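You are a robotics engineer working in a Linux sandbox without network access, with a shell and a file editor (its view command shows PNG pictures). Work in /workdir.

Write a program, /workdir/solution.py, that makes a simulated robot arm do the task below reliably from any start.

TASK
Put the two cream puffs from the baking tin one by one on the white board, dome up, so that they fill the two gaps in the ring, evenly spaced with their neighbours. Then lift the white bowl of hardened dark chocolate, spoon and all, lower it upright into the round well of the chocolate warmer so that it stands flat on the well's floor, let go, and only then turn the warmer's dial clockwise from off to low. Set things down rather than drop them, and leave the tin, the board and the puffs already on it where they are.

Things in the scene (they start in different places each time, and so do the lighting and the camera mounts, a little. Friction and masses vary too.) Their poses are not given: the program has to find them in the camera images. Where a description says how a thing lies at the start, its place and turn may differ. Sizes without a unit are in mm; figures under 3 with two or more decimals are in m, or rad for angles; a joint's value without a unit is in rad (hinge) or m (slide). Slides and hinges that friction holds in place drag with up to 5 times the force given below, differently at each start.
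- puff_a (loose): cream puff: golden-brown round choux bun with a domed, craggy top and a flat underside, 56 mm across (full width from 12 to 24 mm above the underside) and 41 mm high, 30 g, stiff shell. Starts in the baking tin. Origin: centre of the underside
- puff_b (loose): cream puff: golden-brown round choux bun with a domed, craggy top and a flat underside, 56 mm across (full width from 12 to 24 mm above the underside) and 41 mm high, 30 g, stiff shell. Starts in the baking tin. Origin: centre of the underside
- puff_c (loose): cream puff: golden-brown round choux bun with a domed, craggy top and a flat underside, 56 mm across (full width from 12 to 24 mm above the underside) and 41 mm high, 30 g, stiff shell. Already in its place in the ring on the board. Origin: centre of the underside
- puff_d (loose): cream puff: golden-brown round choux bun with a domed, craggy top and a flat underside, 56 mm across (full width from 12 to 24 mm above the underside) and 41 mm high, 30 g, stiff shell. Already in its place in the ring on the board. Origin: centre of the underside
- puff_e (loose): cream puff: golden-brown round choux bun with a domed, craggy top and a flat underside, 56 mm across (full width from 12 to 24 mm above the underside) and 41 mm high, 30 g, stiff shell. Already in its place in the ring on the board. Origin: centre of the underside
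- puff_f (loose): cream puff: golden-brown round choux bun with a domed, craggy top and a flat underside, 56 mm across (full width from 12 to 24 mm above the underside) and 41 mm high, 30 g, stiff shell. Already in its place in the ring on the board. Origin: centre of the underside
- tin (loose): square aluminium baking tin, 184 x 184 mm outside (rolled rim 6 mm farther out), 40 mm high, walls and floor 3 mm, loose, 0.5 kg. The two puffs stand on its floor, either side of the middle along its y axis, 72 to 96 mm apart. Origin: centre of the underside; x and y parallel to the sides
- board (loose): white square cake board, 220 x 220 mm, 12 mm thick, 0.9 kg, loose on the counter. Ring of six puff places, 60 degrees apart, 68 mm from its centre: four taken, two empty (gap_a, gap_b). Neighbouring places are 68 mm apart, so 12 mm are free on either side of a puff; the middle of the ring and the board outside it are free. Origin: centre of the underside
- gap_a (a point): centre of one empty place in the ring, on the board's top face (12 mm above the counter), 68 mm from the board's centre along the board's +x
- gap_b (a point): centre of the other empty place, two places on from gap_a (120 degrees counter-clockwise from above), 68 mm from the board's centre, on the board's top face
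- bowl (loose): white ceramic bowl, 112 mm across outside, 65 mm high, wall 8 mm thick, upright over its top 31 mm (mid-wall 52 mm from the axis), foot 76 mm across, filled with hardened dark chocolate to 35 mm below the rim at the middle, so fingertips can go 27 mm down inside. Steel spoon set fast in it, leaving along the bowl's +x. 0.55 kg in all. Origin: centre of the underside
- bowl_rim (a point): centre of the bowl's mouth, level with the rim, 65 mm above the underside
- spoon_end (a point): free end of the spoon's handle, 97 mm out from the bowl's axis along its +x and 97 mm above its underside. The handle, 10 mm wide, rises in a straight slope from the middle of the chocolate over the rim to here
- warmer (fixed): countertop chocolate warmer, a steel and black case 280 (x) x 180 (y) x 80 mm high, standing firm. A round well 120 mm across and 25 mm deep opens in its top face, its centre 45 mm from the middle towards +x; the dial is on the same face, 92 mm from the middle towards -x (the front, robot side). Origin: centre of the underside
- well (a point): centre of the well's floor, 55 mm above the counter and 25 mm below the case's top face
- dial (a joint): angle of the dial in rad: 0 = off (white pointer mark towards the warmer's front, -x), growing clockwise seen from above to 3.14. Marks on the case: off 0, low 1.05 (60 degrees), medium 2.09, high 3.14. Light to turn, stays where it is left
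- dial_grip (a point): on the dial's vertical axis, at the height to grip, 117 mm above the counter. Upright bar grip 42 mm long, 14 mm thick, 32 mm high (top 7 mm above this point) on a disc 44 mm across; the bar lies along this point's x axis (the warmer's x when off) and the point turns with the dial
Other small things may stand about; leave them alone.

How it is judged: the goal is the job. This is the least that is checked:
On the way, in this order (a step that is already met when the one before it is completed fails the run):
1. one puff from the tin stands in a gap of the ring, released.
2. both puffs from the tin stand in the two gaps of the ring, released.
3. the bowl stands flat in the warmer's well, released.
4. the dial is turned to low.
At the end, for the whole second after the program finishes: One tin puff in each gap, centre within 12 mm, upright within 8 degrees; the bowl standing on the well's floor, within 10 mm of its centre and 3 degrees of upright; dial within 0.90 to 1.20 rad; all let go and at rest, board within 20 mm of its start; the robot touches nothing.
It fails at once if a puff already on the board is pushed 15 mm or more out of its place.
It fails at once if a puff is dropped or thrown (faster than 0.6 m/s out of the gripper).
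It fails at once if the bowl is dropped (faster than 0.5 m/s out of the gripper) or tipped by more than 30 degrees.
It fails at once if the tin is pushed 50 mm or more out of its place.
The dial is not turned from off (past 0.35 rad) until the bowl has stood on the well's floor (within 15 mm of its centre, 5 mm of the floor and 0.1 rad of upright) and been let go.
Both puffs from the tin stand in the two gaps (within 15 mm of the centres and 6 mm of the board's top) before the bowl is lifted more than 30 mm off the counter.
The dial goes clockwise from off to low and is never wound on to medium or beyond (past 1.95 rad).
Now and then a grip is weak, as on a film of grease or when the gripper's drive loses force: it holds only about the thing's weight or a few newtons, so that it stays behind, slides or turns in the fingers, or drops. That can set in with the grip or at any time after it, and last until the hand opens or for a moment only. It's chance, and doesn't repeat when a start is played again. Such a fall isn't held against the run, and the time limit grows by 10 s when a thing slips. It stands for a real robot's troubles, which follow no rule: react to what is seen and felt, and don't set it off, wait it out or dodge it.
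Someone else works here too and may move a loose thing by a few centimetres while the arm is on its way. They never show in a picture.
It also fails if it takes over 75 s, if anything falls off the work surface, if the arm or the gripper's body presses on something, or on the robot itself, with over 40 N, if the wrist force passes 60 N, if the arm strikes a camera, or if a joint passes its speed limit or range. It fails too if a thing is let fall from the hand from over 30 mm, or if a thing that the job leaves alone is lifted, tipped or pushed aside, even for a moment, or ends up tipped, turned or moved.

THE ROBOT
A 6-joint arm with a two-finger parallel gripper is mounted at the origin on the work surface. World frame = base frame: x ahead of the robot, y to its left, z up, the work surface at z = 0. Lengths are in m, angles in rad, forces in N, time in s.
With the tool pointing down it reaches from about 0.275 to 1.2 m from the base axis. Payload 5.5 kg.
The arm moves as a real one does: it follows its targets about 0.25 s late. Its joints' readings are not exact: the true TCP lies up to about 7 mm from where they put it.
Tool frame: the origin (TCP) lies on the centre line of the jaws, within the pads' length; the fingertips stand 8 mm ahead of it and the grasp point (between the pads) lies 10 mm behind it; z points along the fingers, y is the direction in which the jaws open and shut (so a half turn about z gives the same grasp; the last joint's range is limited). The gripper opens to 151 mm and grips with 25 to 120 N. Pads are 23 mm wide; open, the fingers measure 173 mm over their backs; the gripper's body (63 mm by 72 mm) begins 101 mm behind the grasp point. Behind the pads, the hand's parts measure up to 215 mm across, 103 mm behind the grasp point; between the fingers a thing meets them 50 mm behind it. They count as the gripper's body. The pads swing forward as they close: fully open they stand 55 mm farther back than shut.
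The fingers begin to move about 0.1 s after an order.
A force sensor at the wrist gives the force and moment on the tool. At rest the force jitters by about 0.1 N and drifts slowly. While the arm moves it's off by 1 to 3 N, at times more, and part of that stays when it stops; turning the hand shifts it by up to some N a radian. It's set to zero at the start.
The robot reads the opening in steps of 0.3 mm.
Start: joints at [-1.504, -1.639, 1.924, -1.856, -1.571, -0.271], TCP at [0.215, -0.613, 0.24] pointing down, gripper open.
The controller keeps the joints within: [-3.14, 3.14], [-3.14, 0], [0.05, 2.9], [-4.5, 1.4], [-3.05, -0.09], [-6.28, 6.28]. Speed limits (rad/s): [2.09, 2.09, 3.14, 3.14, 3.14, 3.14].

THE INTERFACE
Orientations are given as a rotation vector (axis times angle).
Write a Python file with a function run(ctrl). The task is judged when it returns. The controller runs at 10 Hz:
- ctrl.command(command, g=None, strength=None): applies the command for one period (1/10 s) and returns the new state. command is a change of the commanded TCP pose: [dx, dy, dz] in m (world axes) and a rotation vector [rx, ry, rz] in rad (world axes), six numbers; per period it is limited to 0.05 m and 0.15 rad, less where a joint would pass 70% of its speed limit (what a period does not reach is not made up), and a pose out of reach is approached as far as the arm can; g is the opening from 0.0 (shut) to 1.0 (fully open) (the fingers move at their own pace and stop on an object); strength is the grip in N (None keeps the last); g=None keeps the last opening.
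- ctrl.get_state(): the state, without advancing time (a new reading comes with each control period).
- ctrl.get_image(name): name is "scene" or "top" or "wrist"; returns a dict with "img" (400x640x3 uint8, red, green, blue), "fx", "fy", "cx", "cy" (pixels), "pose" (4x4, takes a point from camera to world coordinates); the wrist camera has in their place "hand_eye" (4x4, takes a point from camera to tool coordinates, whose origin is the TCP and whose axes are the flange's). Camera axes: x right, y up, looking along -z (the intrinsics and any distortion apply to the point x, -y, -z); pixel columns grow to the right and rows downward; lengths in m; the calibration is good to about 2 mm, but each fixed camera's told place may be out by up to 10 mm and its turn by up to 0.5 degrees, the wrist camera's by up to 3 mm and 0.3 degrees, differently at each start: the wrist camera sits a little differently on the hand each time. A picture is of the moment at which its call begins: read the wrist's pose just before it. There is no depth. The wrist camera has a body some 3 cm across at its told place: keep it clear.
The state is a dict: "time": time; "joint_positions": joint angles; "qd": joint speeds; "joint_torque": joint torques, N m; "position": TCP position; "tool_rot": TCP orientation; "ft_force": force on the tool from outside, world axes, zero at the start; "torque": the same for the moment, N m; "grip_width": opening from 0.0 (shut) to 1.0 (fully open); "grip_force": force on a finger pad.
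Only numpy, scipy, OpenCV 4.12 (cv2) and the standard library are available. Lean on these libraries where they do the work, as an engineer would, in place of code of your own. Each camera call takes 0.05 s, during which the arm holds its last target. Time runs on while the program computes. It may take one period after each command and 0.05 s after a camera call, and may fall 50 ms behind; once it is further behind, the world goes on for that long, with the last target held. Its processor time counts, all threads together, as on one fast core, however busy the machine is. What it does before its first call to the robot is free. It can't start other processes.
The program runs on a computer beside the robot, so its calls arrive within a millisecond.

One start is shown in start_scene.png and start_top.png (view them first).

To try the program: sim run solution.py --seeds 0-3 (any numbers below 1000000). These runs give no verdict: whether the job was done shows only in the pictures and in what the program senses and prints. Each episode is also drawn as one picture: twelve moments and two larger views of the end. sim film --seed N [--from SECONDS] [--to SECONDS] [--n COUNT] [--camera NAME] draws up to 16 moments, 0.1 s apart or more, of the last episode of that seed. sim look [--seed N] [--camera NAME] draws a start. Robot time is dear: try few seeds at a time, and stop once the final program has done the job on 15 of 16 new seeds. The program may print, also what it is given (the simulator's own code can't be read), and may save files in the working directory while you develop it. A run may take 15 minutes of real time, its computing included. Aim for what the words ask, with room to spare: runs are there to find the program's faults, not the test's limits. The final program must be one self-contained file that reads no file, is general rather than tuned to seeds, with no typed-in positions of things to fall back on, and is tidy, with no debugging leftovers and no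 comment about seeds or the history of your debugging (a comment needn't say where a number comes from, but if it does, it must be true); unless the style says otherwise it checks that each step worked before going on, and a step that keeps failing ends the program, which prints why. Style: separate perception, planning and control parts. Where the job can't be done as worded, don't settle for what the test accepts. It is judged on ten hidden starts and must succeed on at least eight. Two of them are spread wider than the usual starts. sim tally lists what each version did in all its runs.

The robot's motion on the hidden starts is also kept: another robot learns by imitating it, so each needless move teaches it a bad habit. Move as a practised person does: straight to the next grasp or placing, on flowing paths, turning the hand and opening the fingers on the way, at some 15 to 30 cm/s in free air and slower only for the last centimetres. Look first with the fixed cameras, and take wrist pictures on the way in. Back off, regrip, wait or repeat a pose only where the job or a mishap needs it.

View /workdir/start_scene.png

View /workdir/start_top.png

```bash
cd /workdir; ls -la; sim --help; sim run --help; sim look --help; sim film --help; nproc; python3 -c "import cv2,scipy,numpy;print(cv2.__version__,scipy.__version__,numpy.__version__)"
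```

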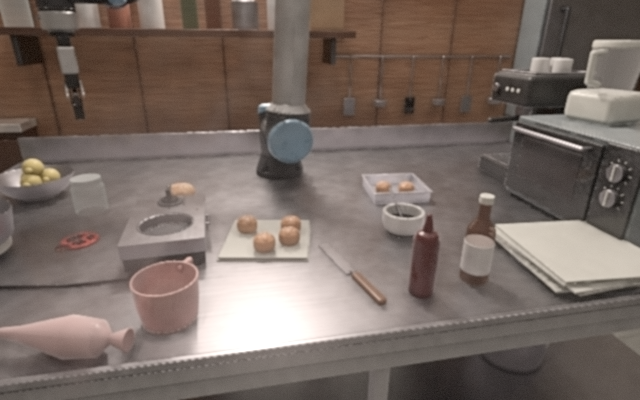

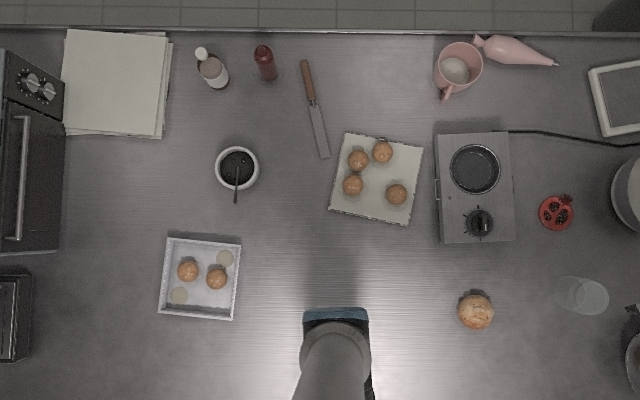

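```text
total 656
drwxr-xr-x  3 agent agent   4096 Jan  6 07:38 .
drwxr-xr-x 23 root  root    4096 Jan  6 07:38 ..
drwxr-xr-x  2 agent agent   4096 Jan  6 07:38 pics
-rw-r--r--  1 agent agent 318247 Jan  1  1970 start_scene.png
-rw-r--r--  1 agent agent 339784 Jan  1  1970 start_top.png
usage: sim [-h] {run,look,film,tally} ...

positional arguments:
  {run,look,film,tally}

options:
  -h, --help            show this help message and exit
usage: sim run [-h] [--seeds SEEDS] [--film] program

positional arguments:
  program

options:
  -h, --help     show this help message and exit
  --seeds SEEDS
  --film
usage: sim look [-h] [--seed SEED] [--camera CAMERA]

options:
  -h, --help       show this help message and exit
  --seed SEED
  --camera CAMERA
usage: sim film [-h] [--seed SEED] [--from START] [--to STOP] [--n N]
                [--camera CAMERA]

options:
  -h, --help       show this help message and exit
  --seed SEED
  --from START
  --to STOP
  --n N
  --camera CAMERA
4
4.12.0 1.16.1 2.3.5
```

```bash
cd /workdir; mkdir -p data; cat > probe.py <<'E'
import numpy as np, pickle, os, time
def run(ctrl):
    s=ctrl.get_state()
    d={n:ctrl.get_image(n) for n in ("top","scene","wrist")}
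    d['state']=s
    k=len(os.listdir('data'))
    pickle.dump(d,open('data/p%d_%d.pkl'%(k,time.time()*1000%100000),'wb'))
    print(s)
    for n in ("top","scene","wrist"):
        print(n,{a:b for a,b in d[n].items() if a!='img'})
E
time sim run probe.py --seeds 0; ls data pics; sim look --seed 1 --camera top; sim tally
```

```text
seed 0: ran (1.45 s)
  peaks (forces smoothed over 0.04 s; joint_speed as a share of its limit): {'wrist_N': 0.03, 'joint_speed': 0.0}
  printed:
    {'time': 0.0, 'joint_positions': array([-1.50401355, -1.63870735,  1.92422594, -1.85629501, -1.5707998 ,
           -0.27103541]), 'qd': array([ 0.00055895, -0.00037638, -0.00187339,  0.00016465, -0.00236827,
            0.00014346]), 'joint_torque': array([ 2.04529898e-02, -4.06570529e+01, -4.70585785e+01, -4.53110720e+00,
           -5.69725499e-03,  9.89327613e-03]), 'position': array([ 0.21540429, -0.61327067,  0.23999755]), 'tool_rot': array([-2.56325676e+00,  1.81637990e+00,  2.39739510e-05]), 'ft_force': array([0., 0., 0.]), 'torque': array([-3.72108151e-05, -5.23568056e-04,  3.16711762e-04]), 'grip_force': 0.0, 'grip_width': 0.9990716180371354}
    top {'fx': 463.95064179879995, 'fy': 463.95064179879995, 'cx': 319.6914241628817, 'cy': 194.44101730469865, 'pose': array([[-0.01017495,  0.99215412, -0.12460609,  0.41492211],
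           [-0.99994695, -0.00989558,  0.00286079,  0.05281568],
           [ 0.0016053 ,  0.12462859,  0.99220217,  1.22795474],
           [ 0.        ,  0.        ,  0.        ,  1.        ]])}
    scene {'fx': 397.27791392652455, 'fy': 397.27791392652455, 'cx': 319.7568884253691, 'cy': 198.63638772389206, 'pose': array([[ 0.19491822, -0.38746126,  0.9010442 ,  1.50241796],
           [ 0.98078697,  0.06951605, -0.18227571, -0.12961788],
           [ 0.00798774,  0.91926127,  0.39356691,  0.51303536],
           [ 0.        ,  0.        ,  0.        ,  1.        ]])}
    wrist {'fx': 428.4665162567404, 'fy': 428.4665162567404, 'cx': 321.1389657543402, 'cy': 196.88159380336813, 'hand_eye': array([[ 9.61002604e-04,  9.43400389e-01,  3.31654613e-01,
             8.84462414e-02],
           [ 9.99999068e-01, -1.22816806e-03,  5.95958896e-04,
             2.28527521e-02],
           [ 9.69555457e-04,  3.31653731e-01, -9.43400690e-01,
            -2.13778577e-01],
           [ 0.00000000e+00,  0.00000000e+00,  0.00000000e+00,
             1.00000000e+00]])}
1 run
data:
p0_57110.pkl

pics:
picture: /workdir/pics/look_1.png
version 1, probe.py: 1 runs, on seeds 0; peak wrist force 0 N, highest fall 0 mm, largest shift of a thing to be left alone 0 mm
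The program as it stands hasn't run.

real	0m6.631s
user	0m0.044s
sys	0m0.004s
```

```bash
cd /workdir; rm data/*; cat > probe.py <<'E'
import numpy as np, pickle, os, time
def run(ctrl):
    s=ctrl.get_state()
    d={n:ctrl.get_image(n) for n in ("top","scene","wrist")}
    d['state']=s
    n='data/p%d.pkl'%(int(d['top']['fx']*1e5))
    pickle.dump(d,open(n,'wb'))
    print(n)
E
time sim run probe.py --seeds 0-15 > log.txt; cat log.txt | head -12; python3 - <<'E'
import re,os
t=open('log.txt').read()
for s,f in re.findall(r'seed (\d+):.*?(data/p\d+.pkl)',t,re.S): os.rename(f,'data/s%s.pkl'%s)
E
ls data pics
cat > mont.py <<'E'
import pickle,cv2,numpy as np
for cam in('top','scene'):
  for k in range(0,16,8):
    ims=[pickle.load(open(f'data/s{i}.pkl','rb'))[cam]['img'][...,::-1] for i in range(k,k+8)]
    cv2.imwrite(f'pics/m_{cam}{k}.png',np.vstack([np.hstack(ims[j:j+2]) for j in range(0,8,2)]))
E
python3 mont.py
```

```text
seed 0: ran (1.45 s)
  peaks (forces smoothed over 0.04 s; joint_speed as a share of its limit): {'wrist_N': 0.03, 'joint_speed': 0.0}
  printed:
    data/p46395064.pkl
seed 1: ran (1.45 s)
  peaks (forces smoothed over 0.04 s; joint_speed as a share of its limit): {'wrist_N': 0.03, 'joint_speed': 0.0}
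  printed:
    data/p46395064.pkl
seed 2: ran (1.45 s)
  peaks (forces smoothed over 0.04 s; joint_speed as a share of its limit): {'wrist_N': 0.03, 'joint_speed': 0.0}
  printed:
    data/p46395064.pkl
data:
s0.pkl

pics:
look_1.png

real	0m27.767s
user	0m0.038s
sys	0m0.008s
Traceback (most recent call last):
  File "<stdin>", line 3, in <module>
FileNotFoundError: [Errno 2] No such file or directory: 'data/p46395064.pkl' -> 'data/s1.pkl'
Traceback (most recent call last):
  File "/workdir/mont.py", line 4, in <module>
    ims=[pickle.load(open(f'data/s{i}.pkl','rb'))[cam]['img'][...,::-1] for i in range(k,k+8)]
                     ~~~~^^^^^^^^^^^^^^^^^^^^^^^
FileNotFoundError: [Errno 2] No such file or directory: 'data/s1.pkl'
```

```bash
cd /workdir; rm data/*; sed -i "s/int(d\['top'\]\['fx'\]\*1e5)/int(abs(d['top']['pose'][0,3])*1e8)/" probe.py
sim run probe.py --seeds 0-15 > log.txt; python3 - <<'E'
import re,os
t=open('log.txt').read()
for s,f in re.findall(r'seed (\d+):.*?(data/p\d+.pkl)',t,re.S): os.rename(f,'data/s%s.pkl'%s)
E
ls data pics; python3 mont.py
```

```text
data:
s0.pkl
s1.pkl
s10.pkl
s11.pkl
s12.pkl
s13.pkl
s14.pkl
s15.pkl
s2.pkl
s3.pkl
s4.pkl
s5.pkl
s6.pkl
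s7.pkl
s8.pkl
s9.pkl

pics:
look_1.png
```

View /workdir/pics/m_top0.png

View /workdir/pics/m_top8.png

View /workdir/pics/m_scene0.png

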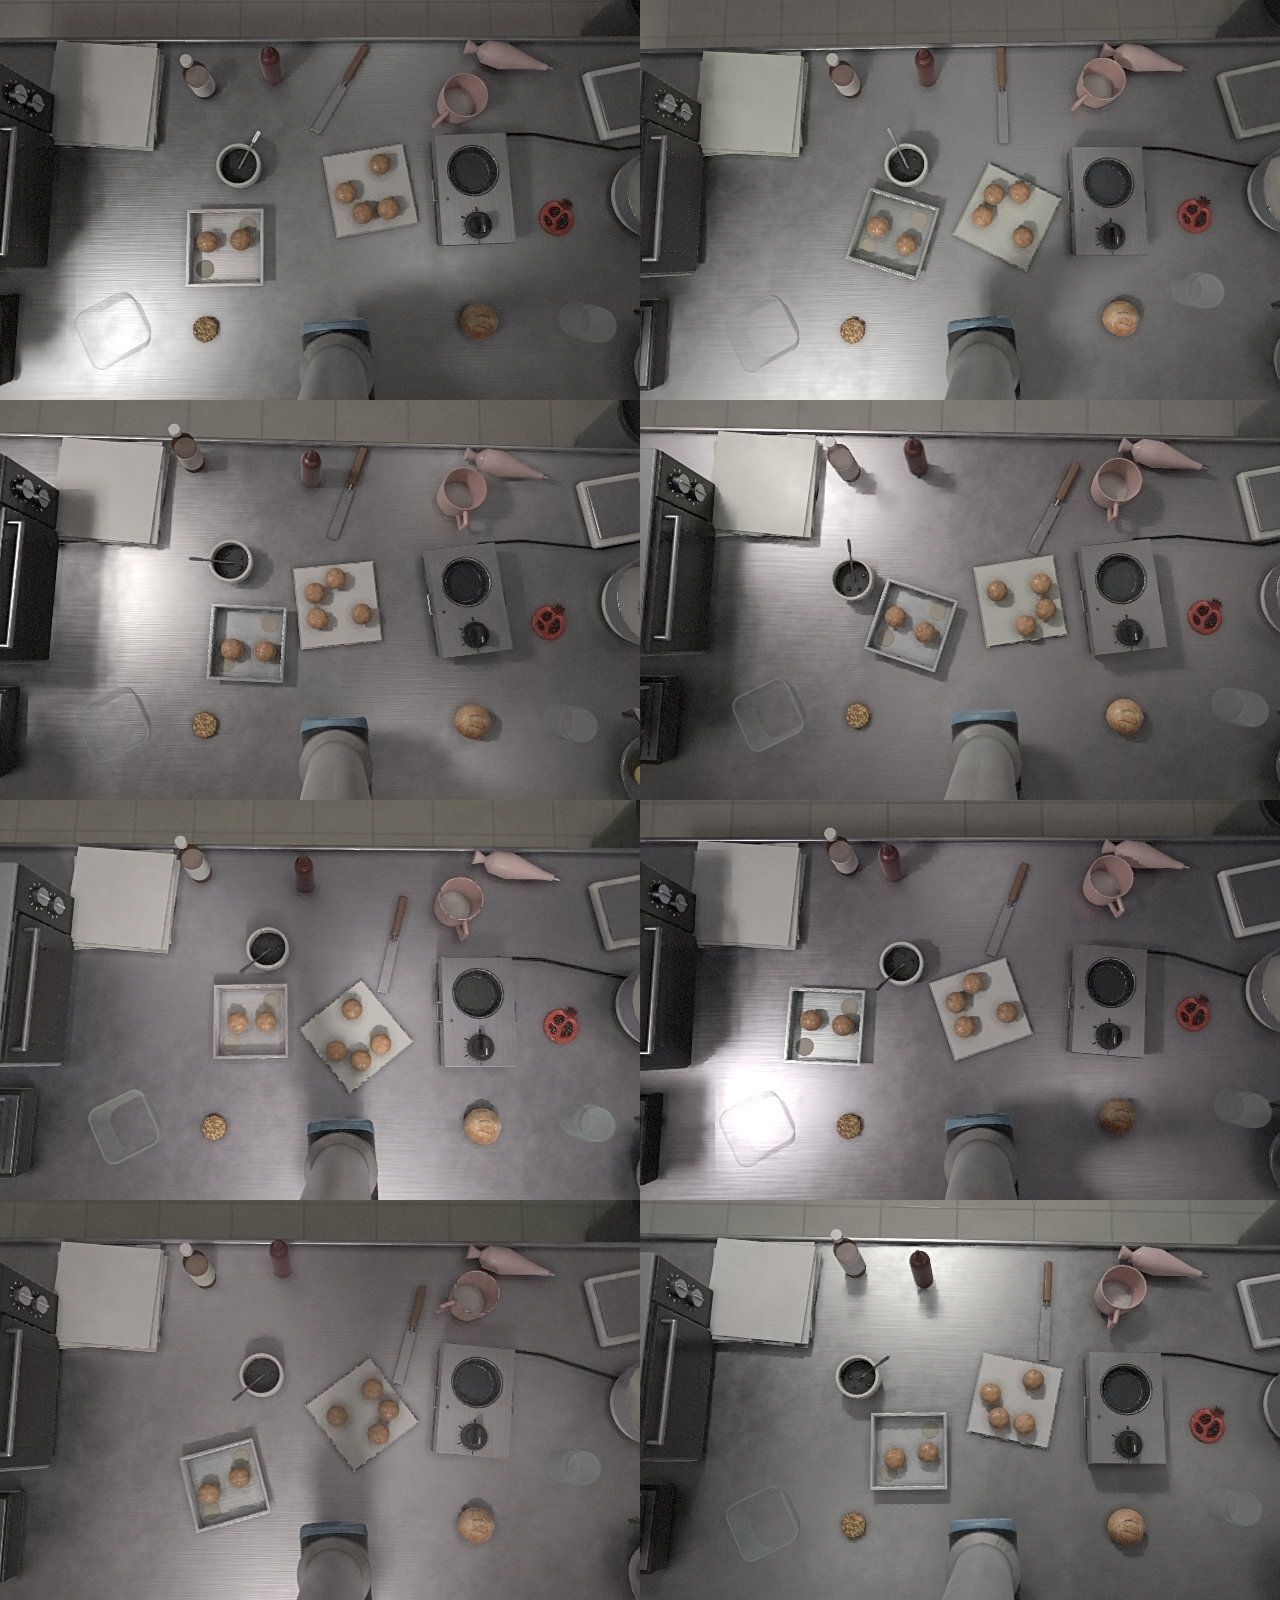

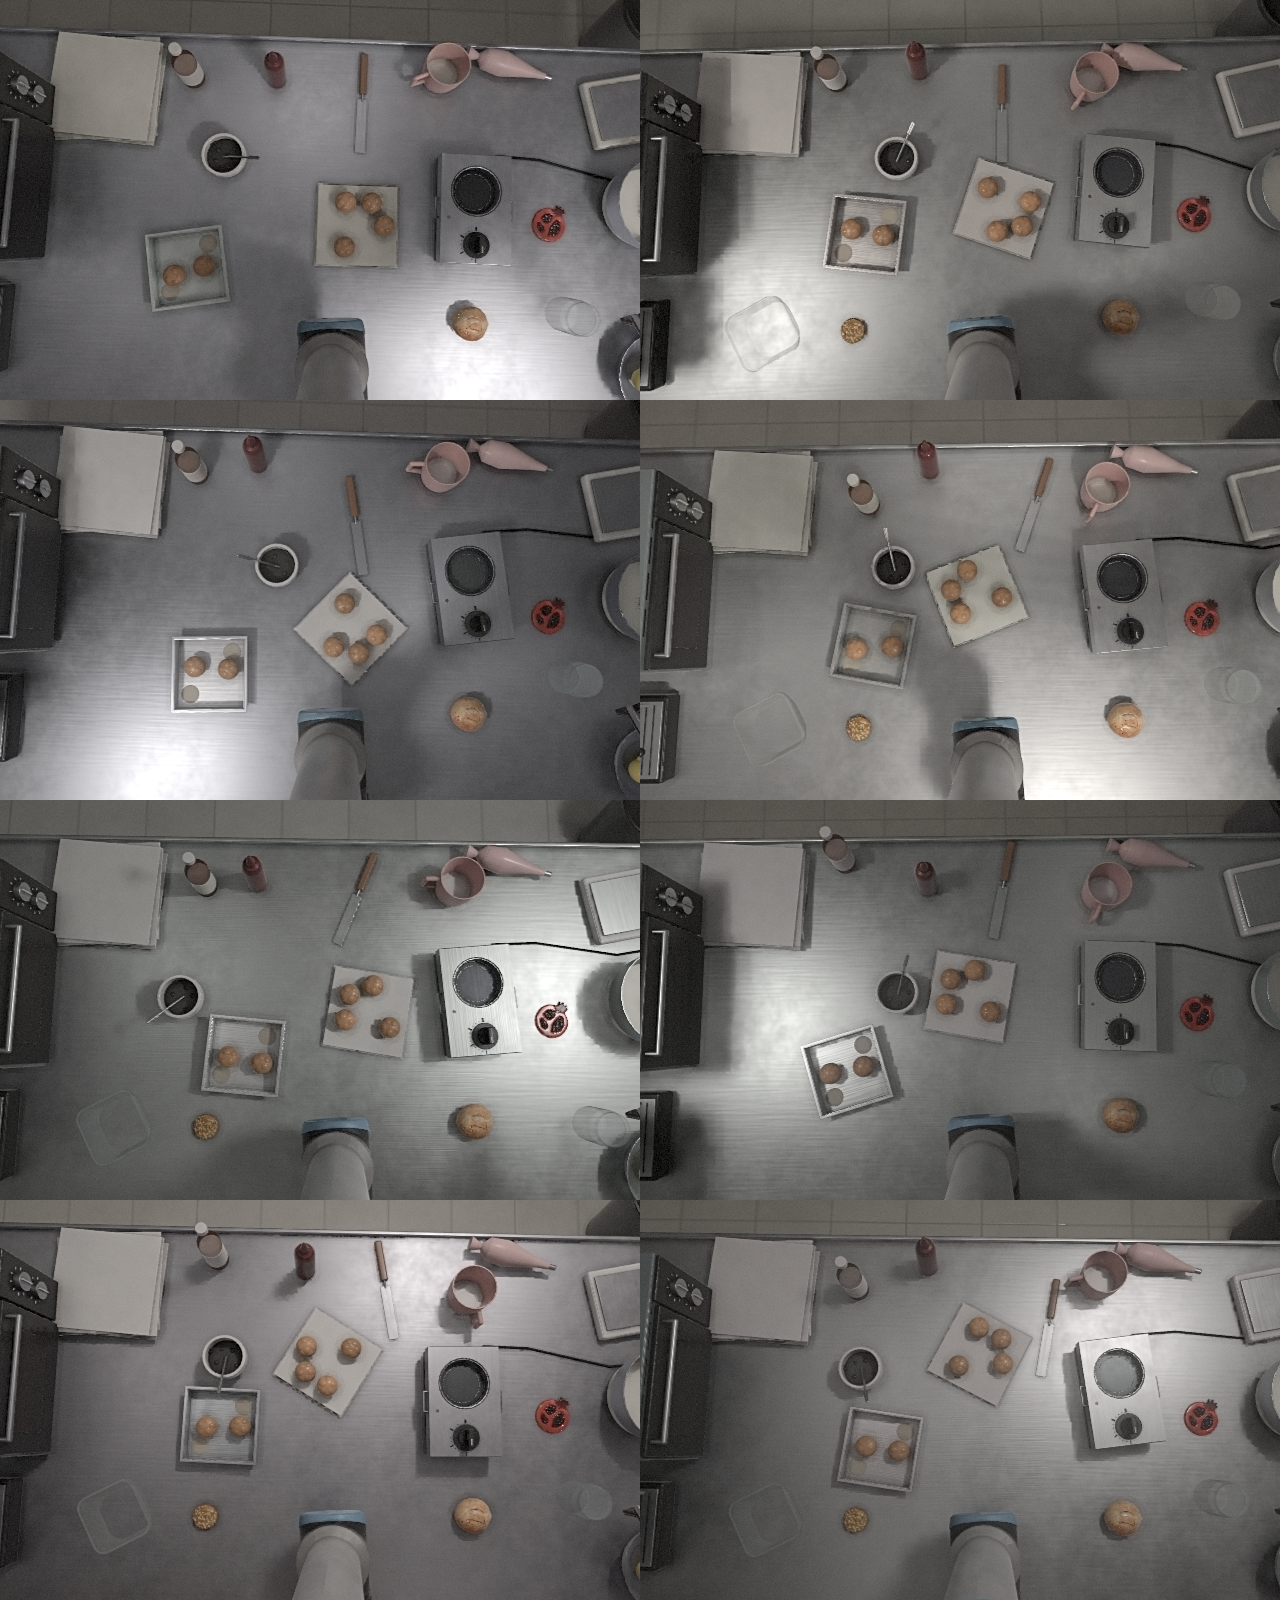

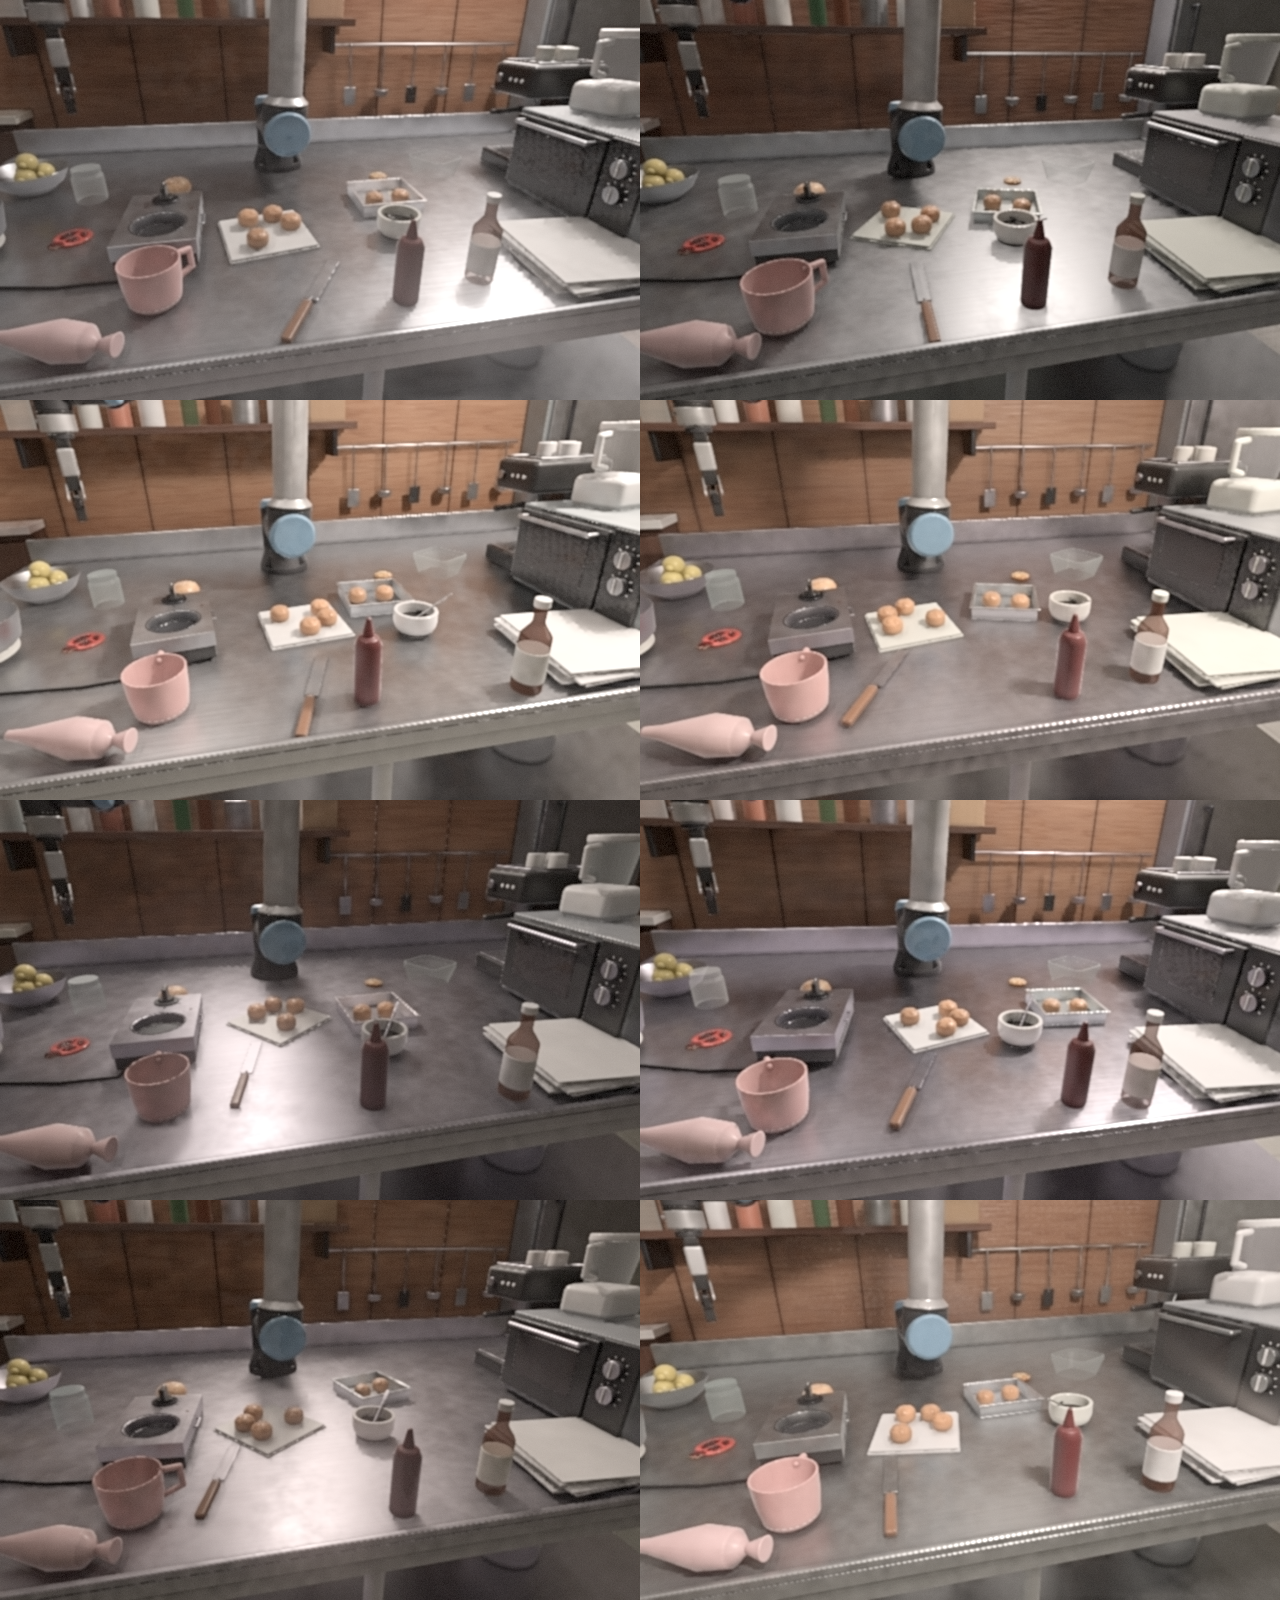

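```bash
cd /workdir; cat > v.py <<'E'
import pickle,cv2,numpy as np
def proj(c,P):
    T=np.linalg.inv(c['pose']);q=P@T[:3,:3].T+T[:3,3]
    return np.stack([c['cx']+c['fx']*q[...,0]/-q[...,2],c['cy']-c['fy']*q[...,1]/-q[...,2]],-1)
def rect(c,z,res=0.001):
    X,Y=np.meshgrid(np.arange(0.9,0.25,-res),np.arange(0.6,-0.6,-res),indexing='ij')
    uv=proj(c,np.stack([X,Y,X*0+z],-1)).astype('f4')
    return cv2.remap(c['img'],uv[...,0],uv[...,1],cv2.INTER_CUBIC)
if __name__=='__main__':
  o=[rect(pickle.load(open(f'data/s{i}.pkl','rb'))['top'],0.065)[...,::-1] for i in (13,15)]
  cv2.imwrite('pics/a.png',np.vstack(o))
  cv2.imwrite('pics/b.png',np.hstack([pickle.load(open(f'data/s{i}.pkl','rb'))['wrist']['img'][...,::-1] for i in (0,1)]))
E
python3 v.py
```

View /workdir/pics/a.png

View /workdir/pics/b.png

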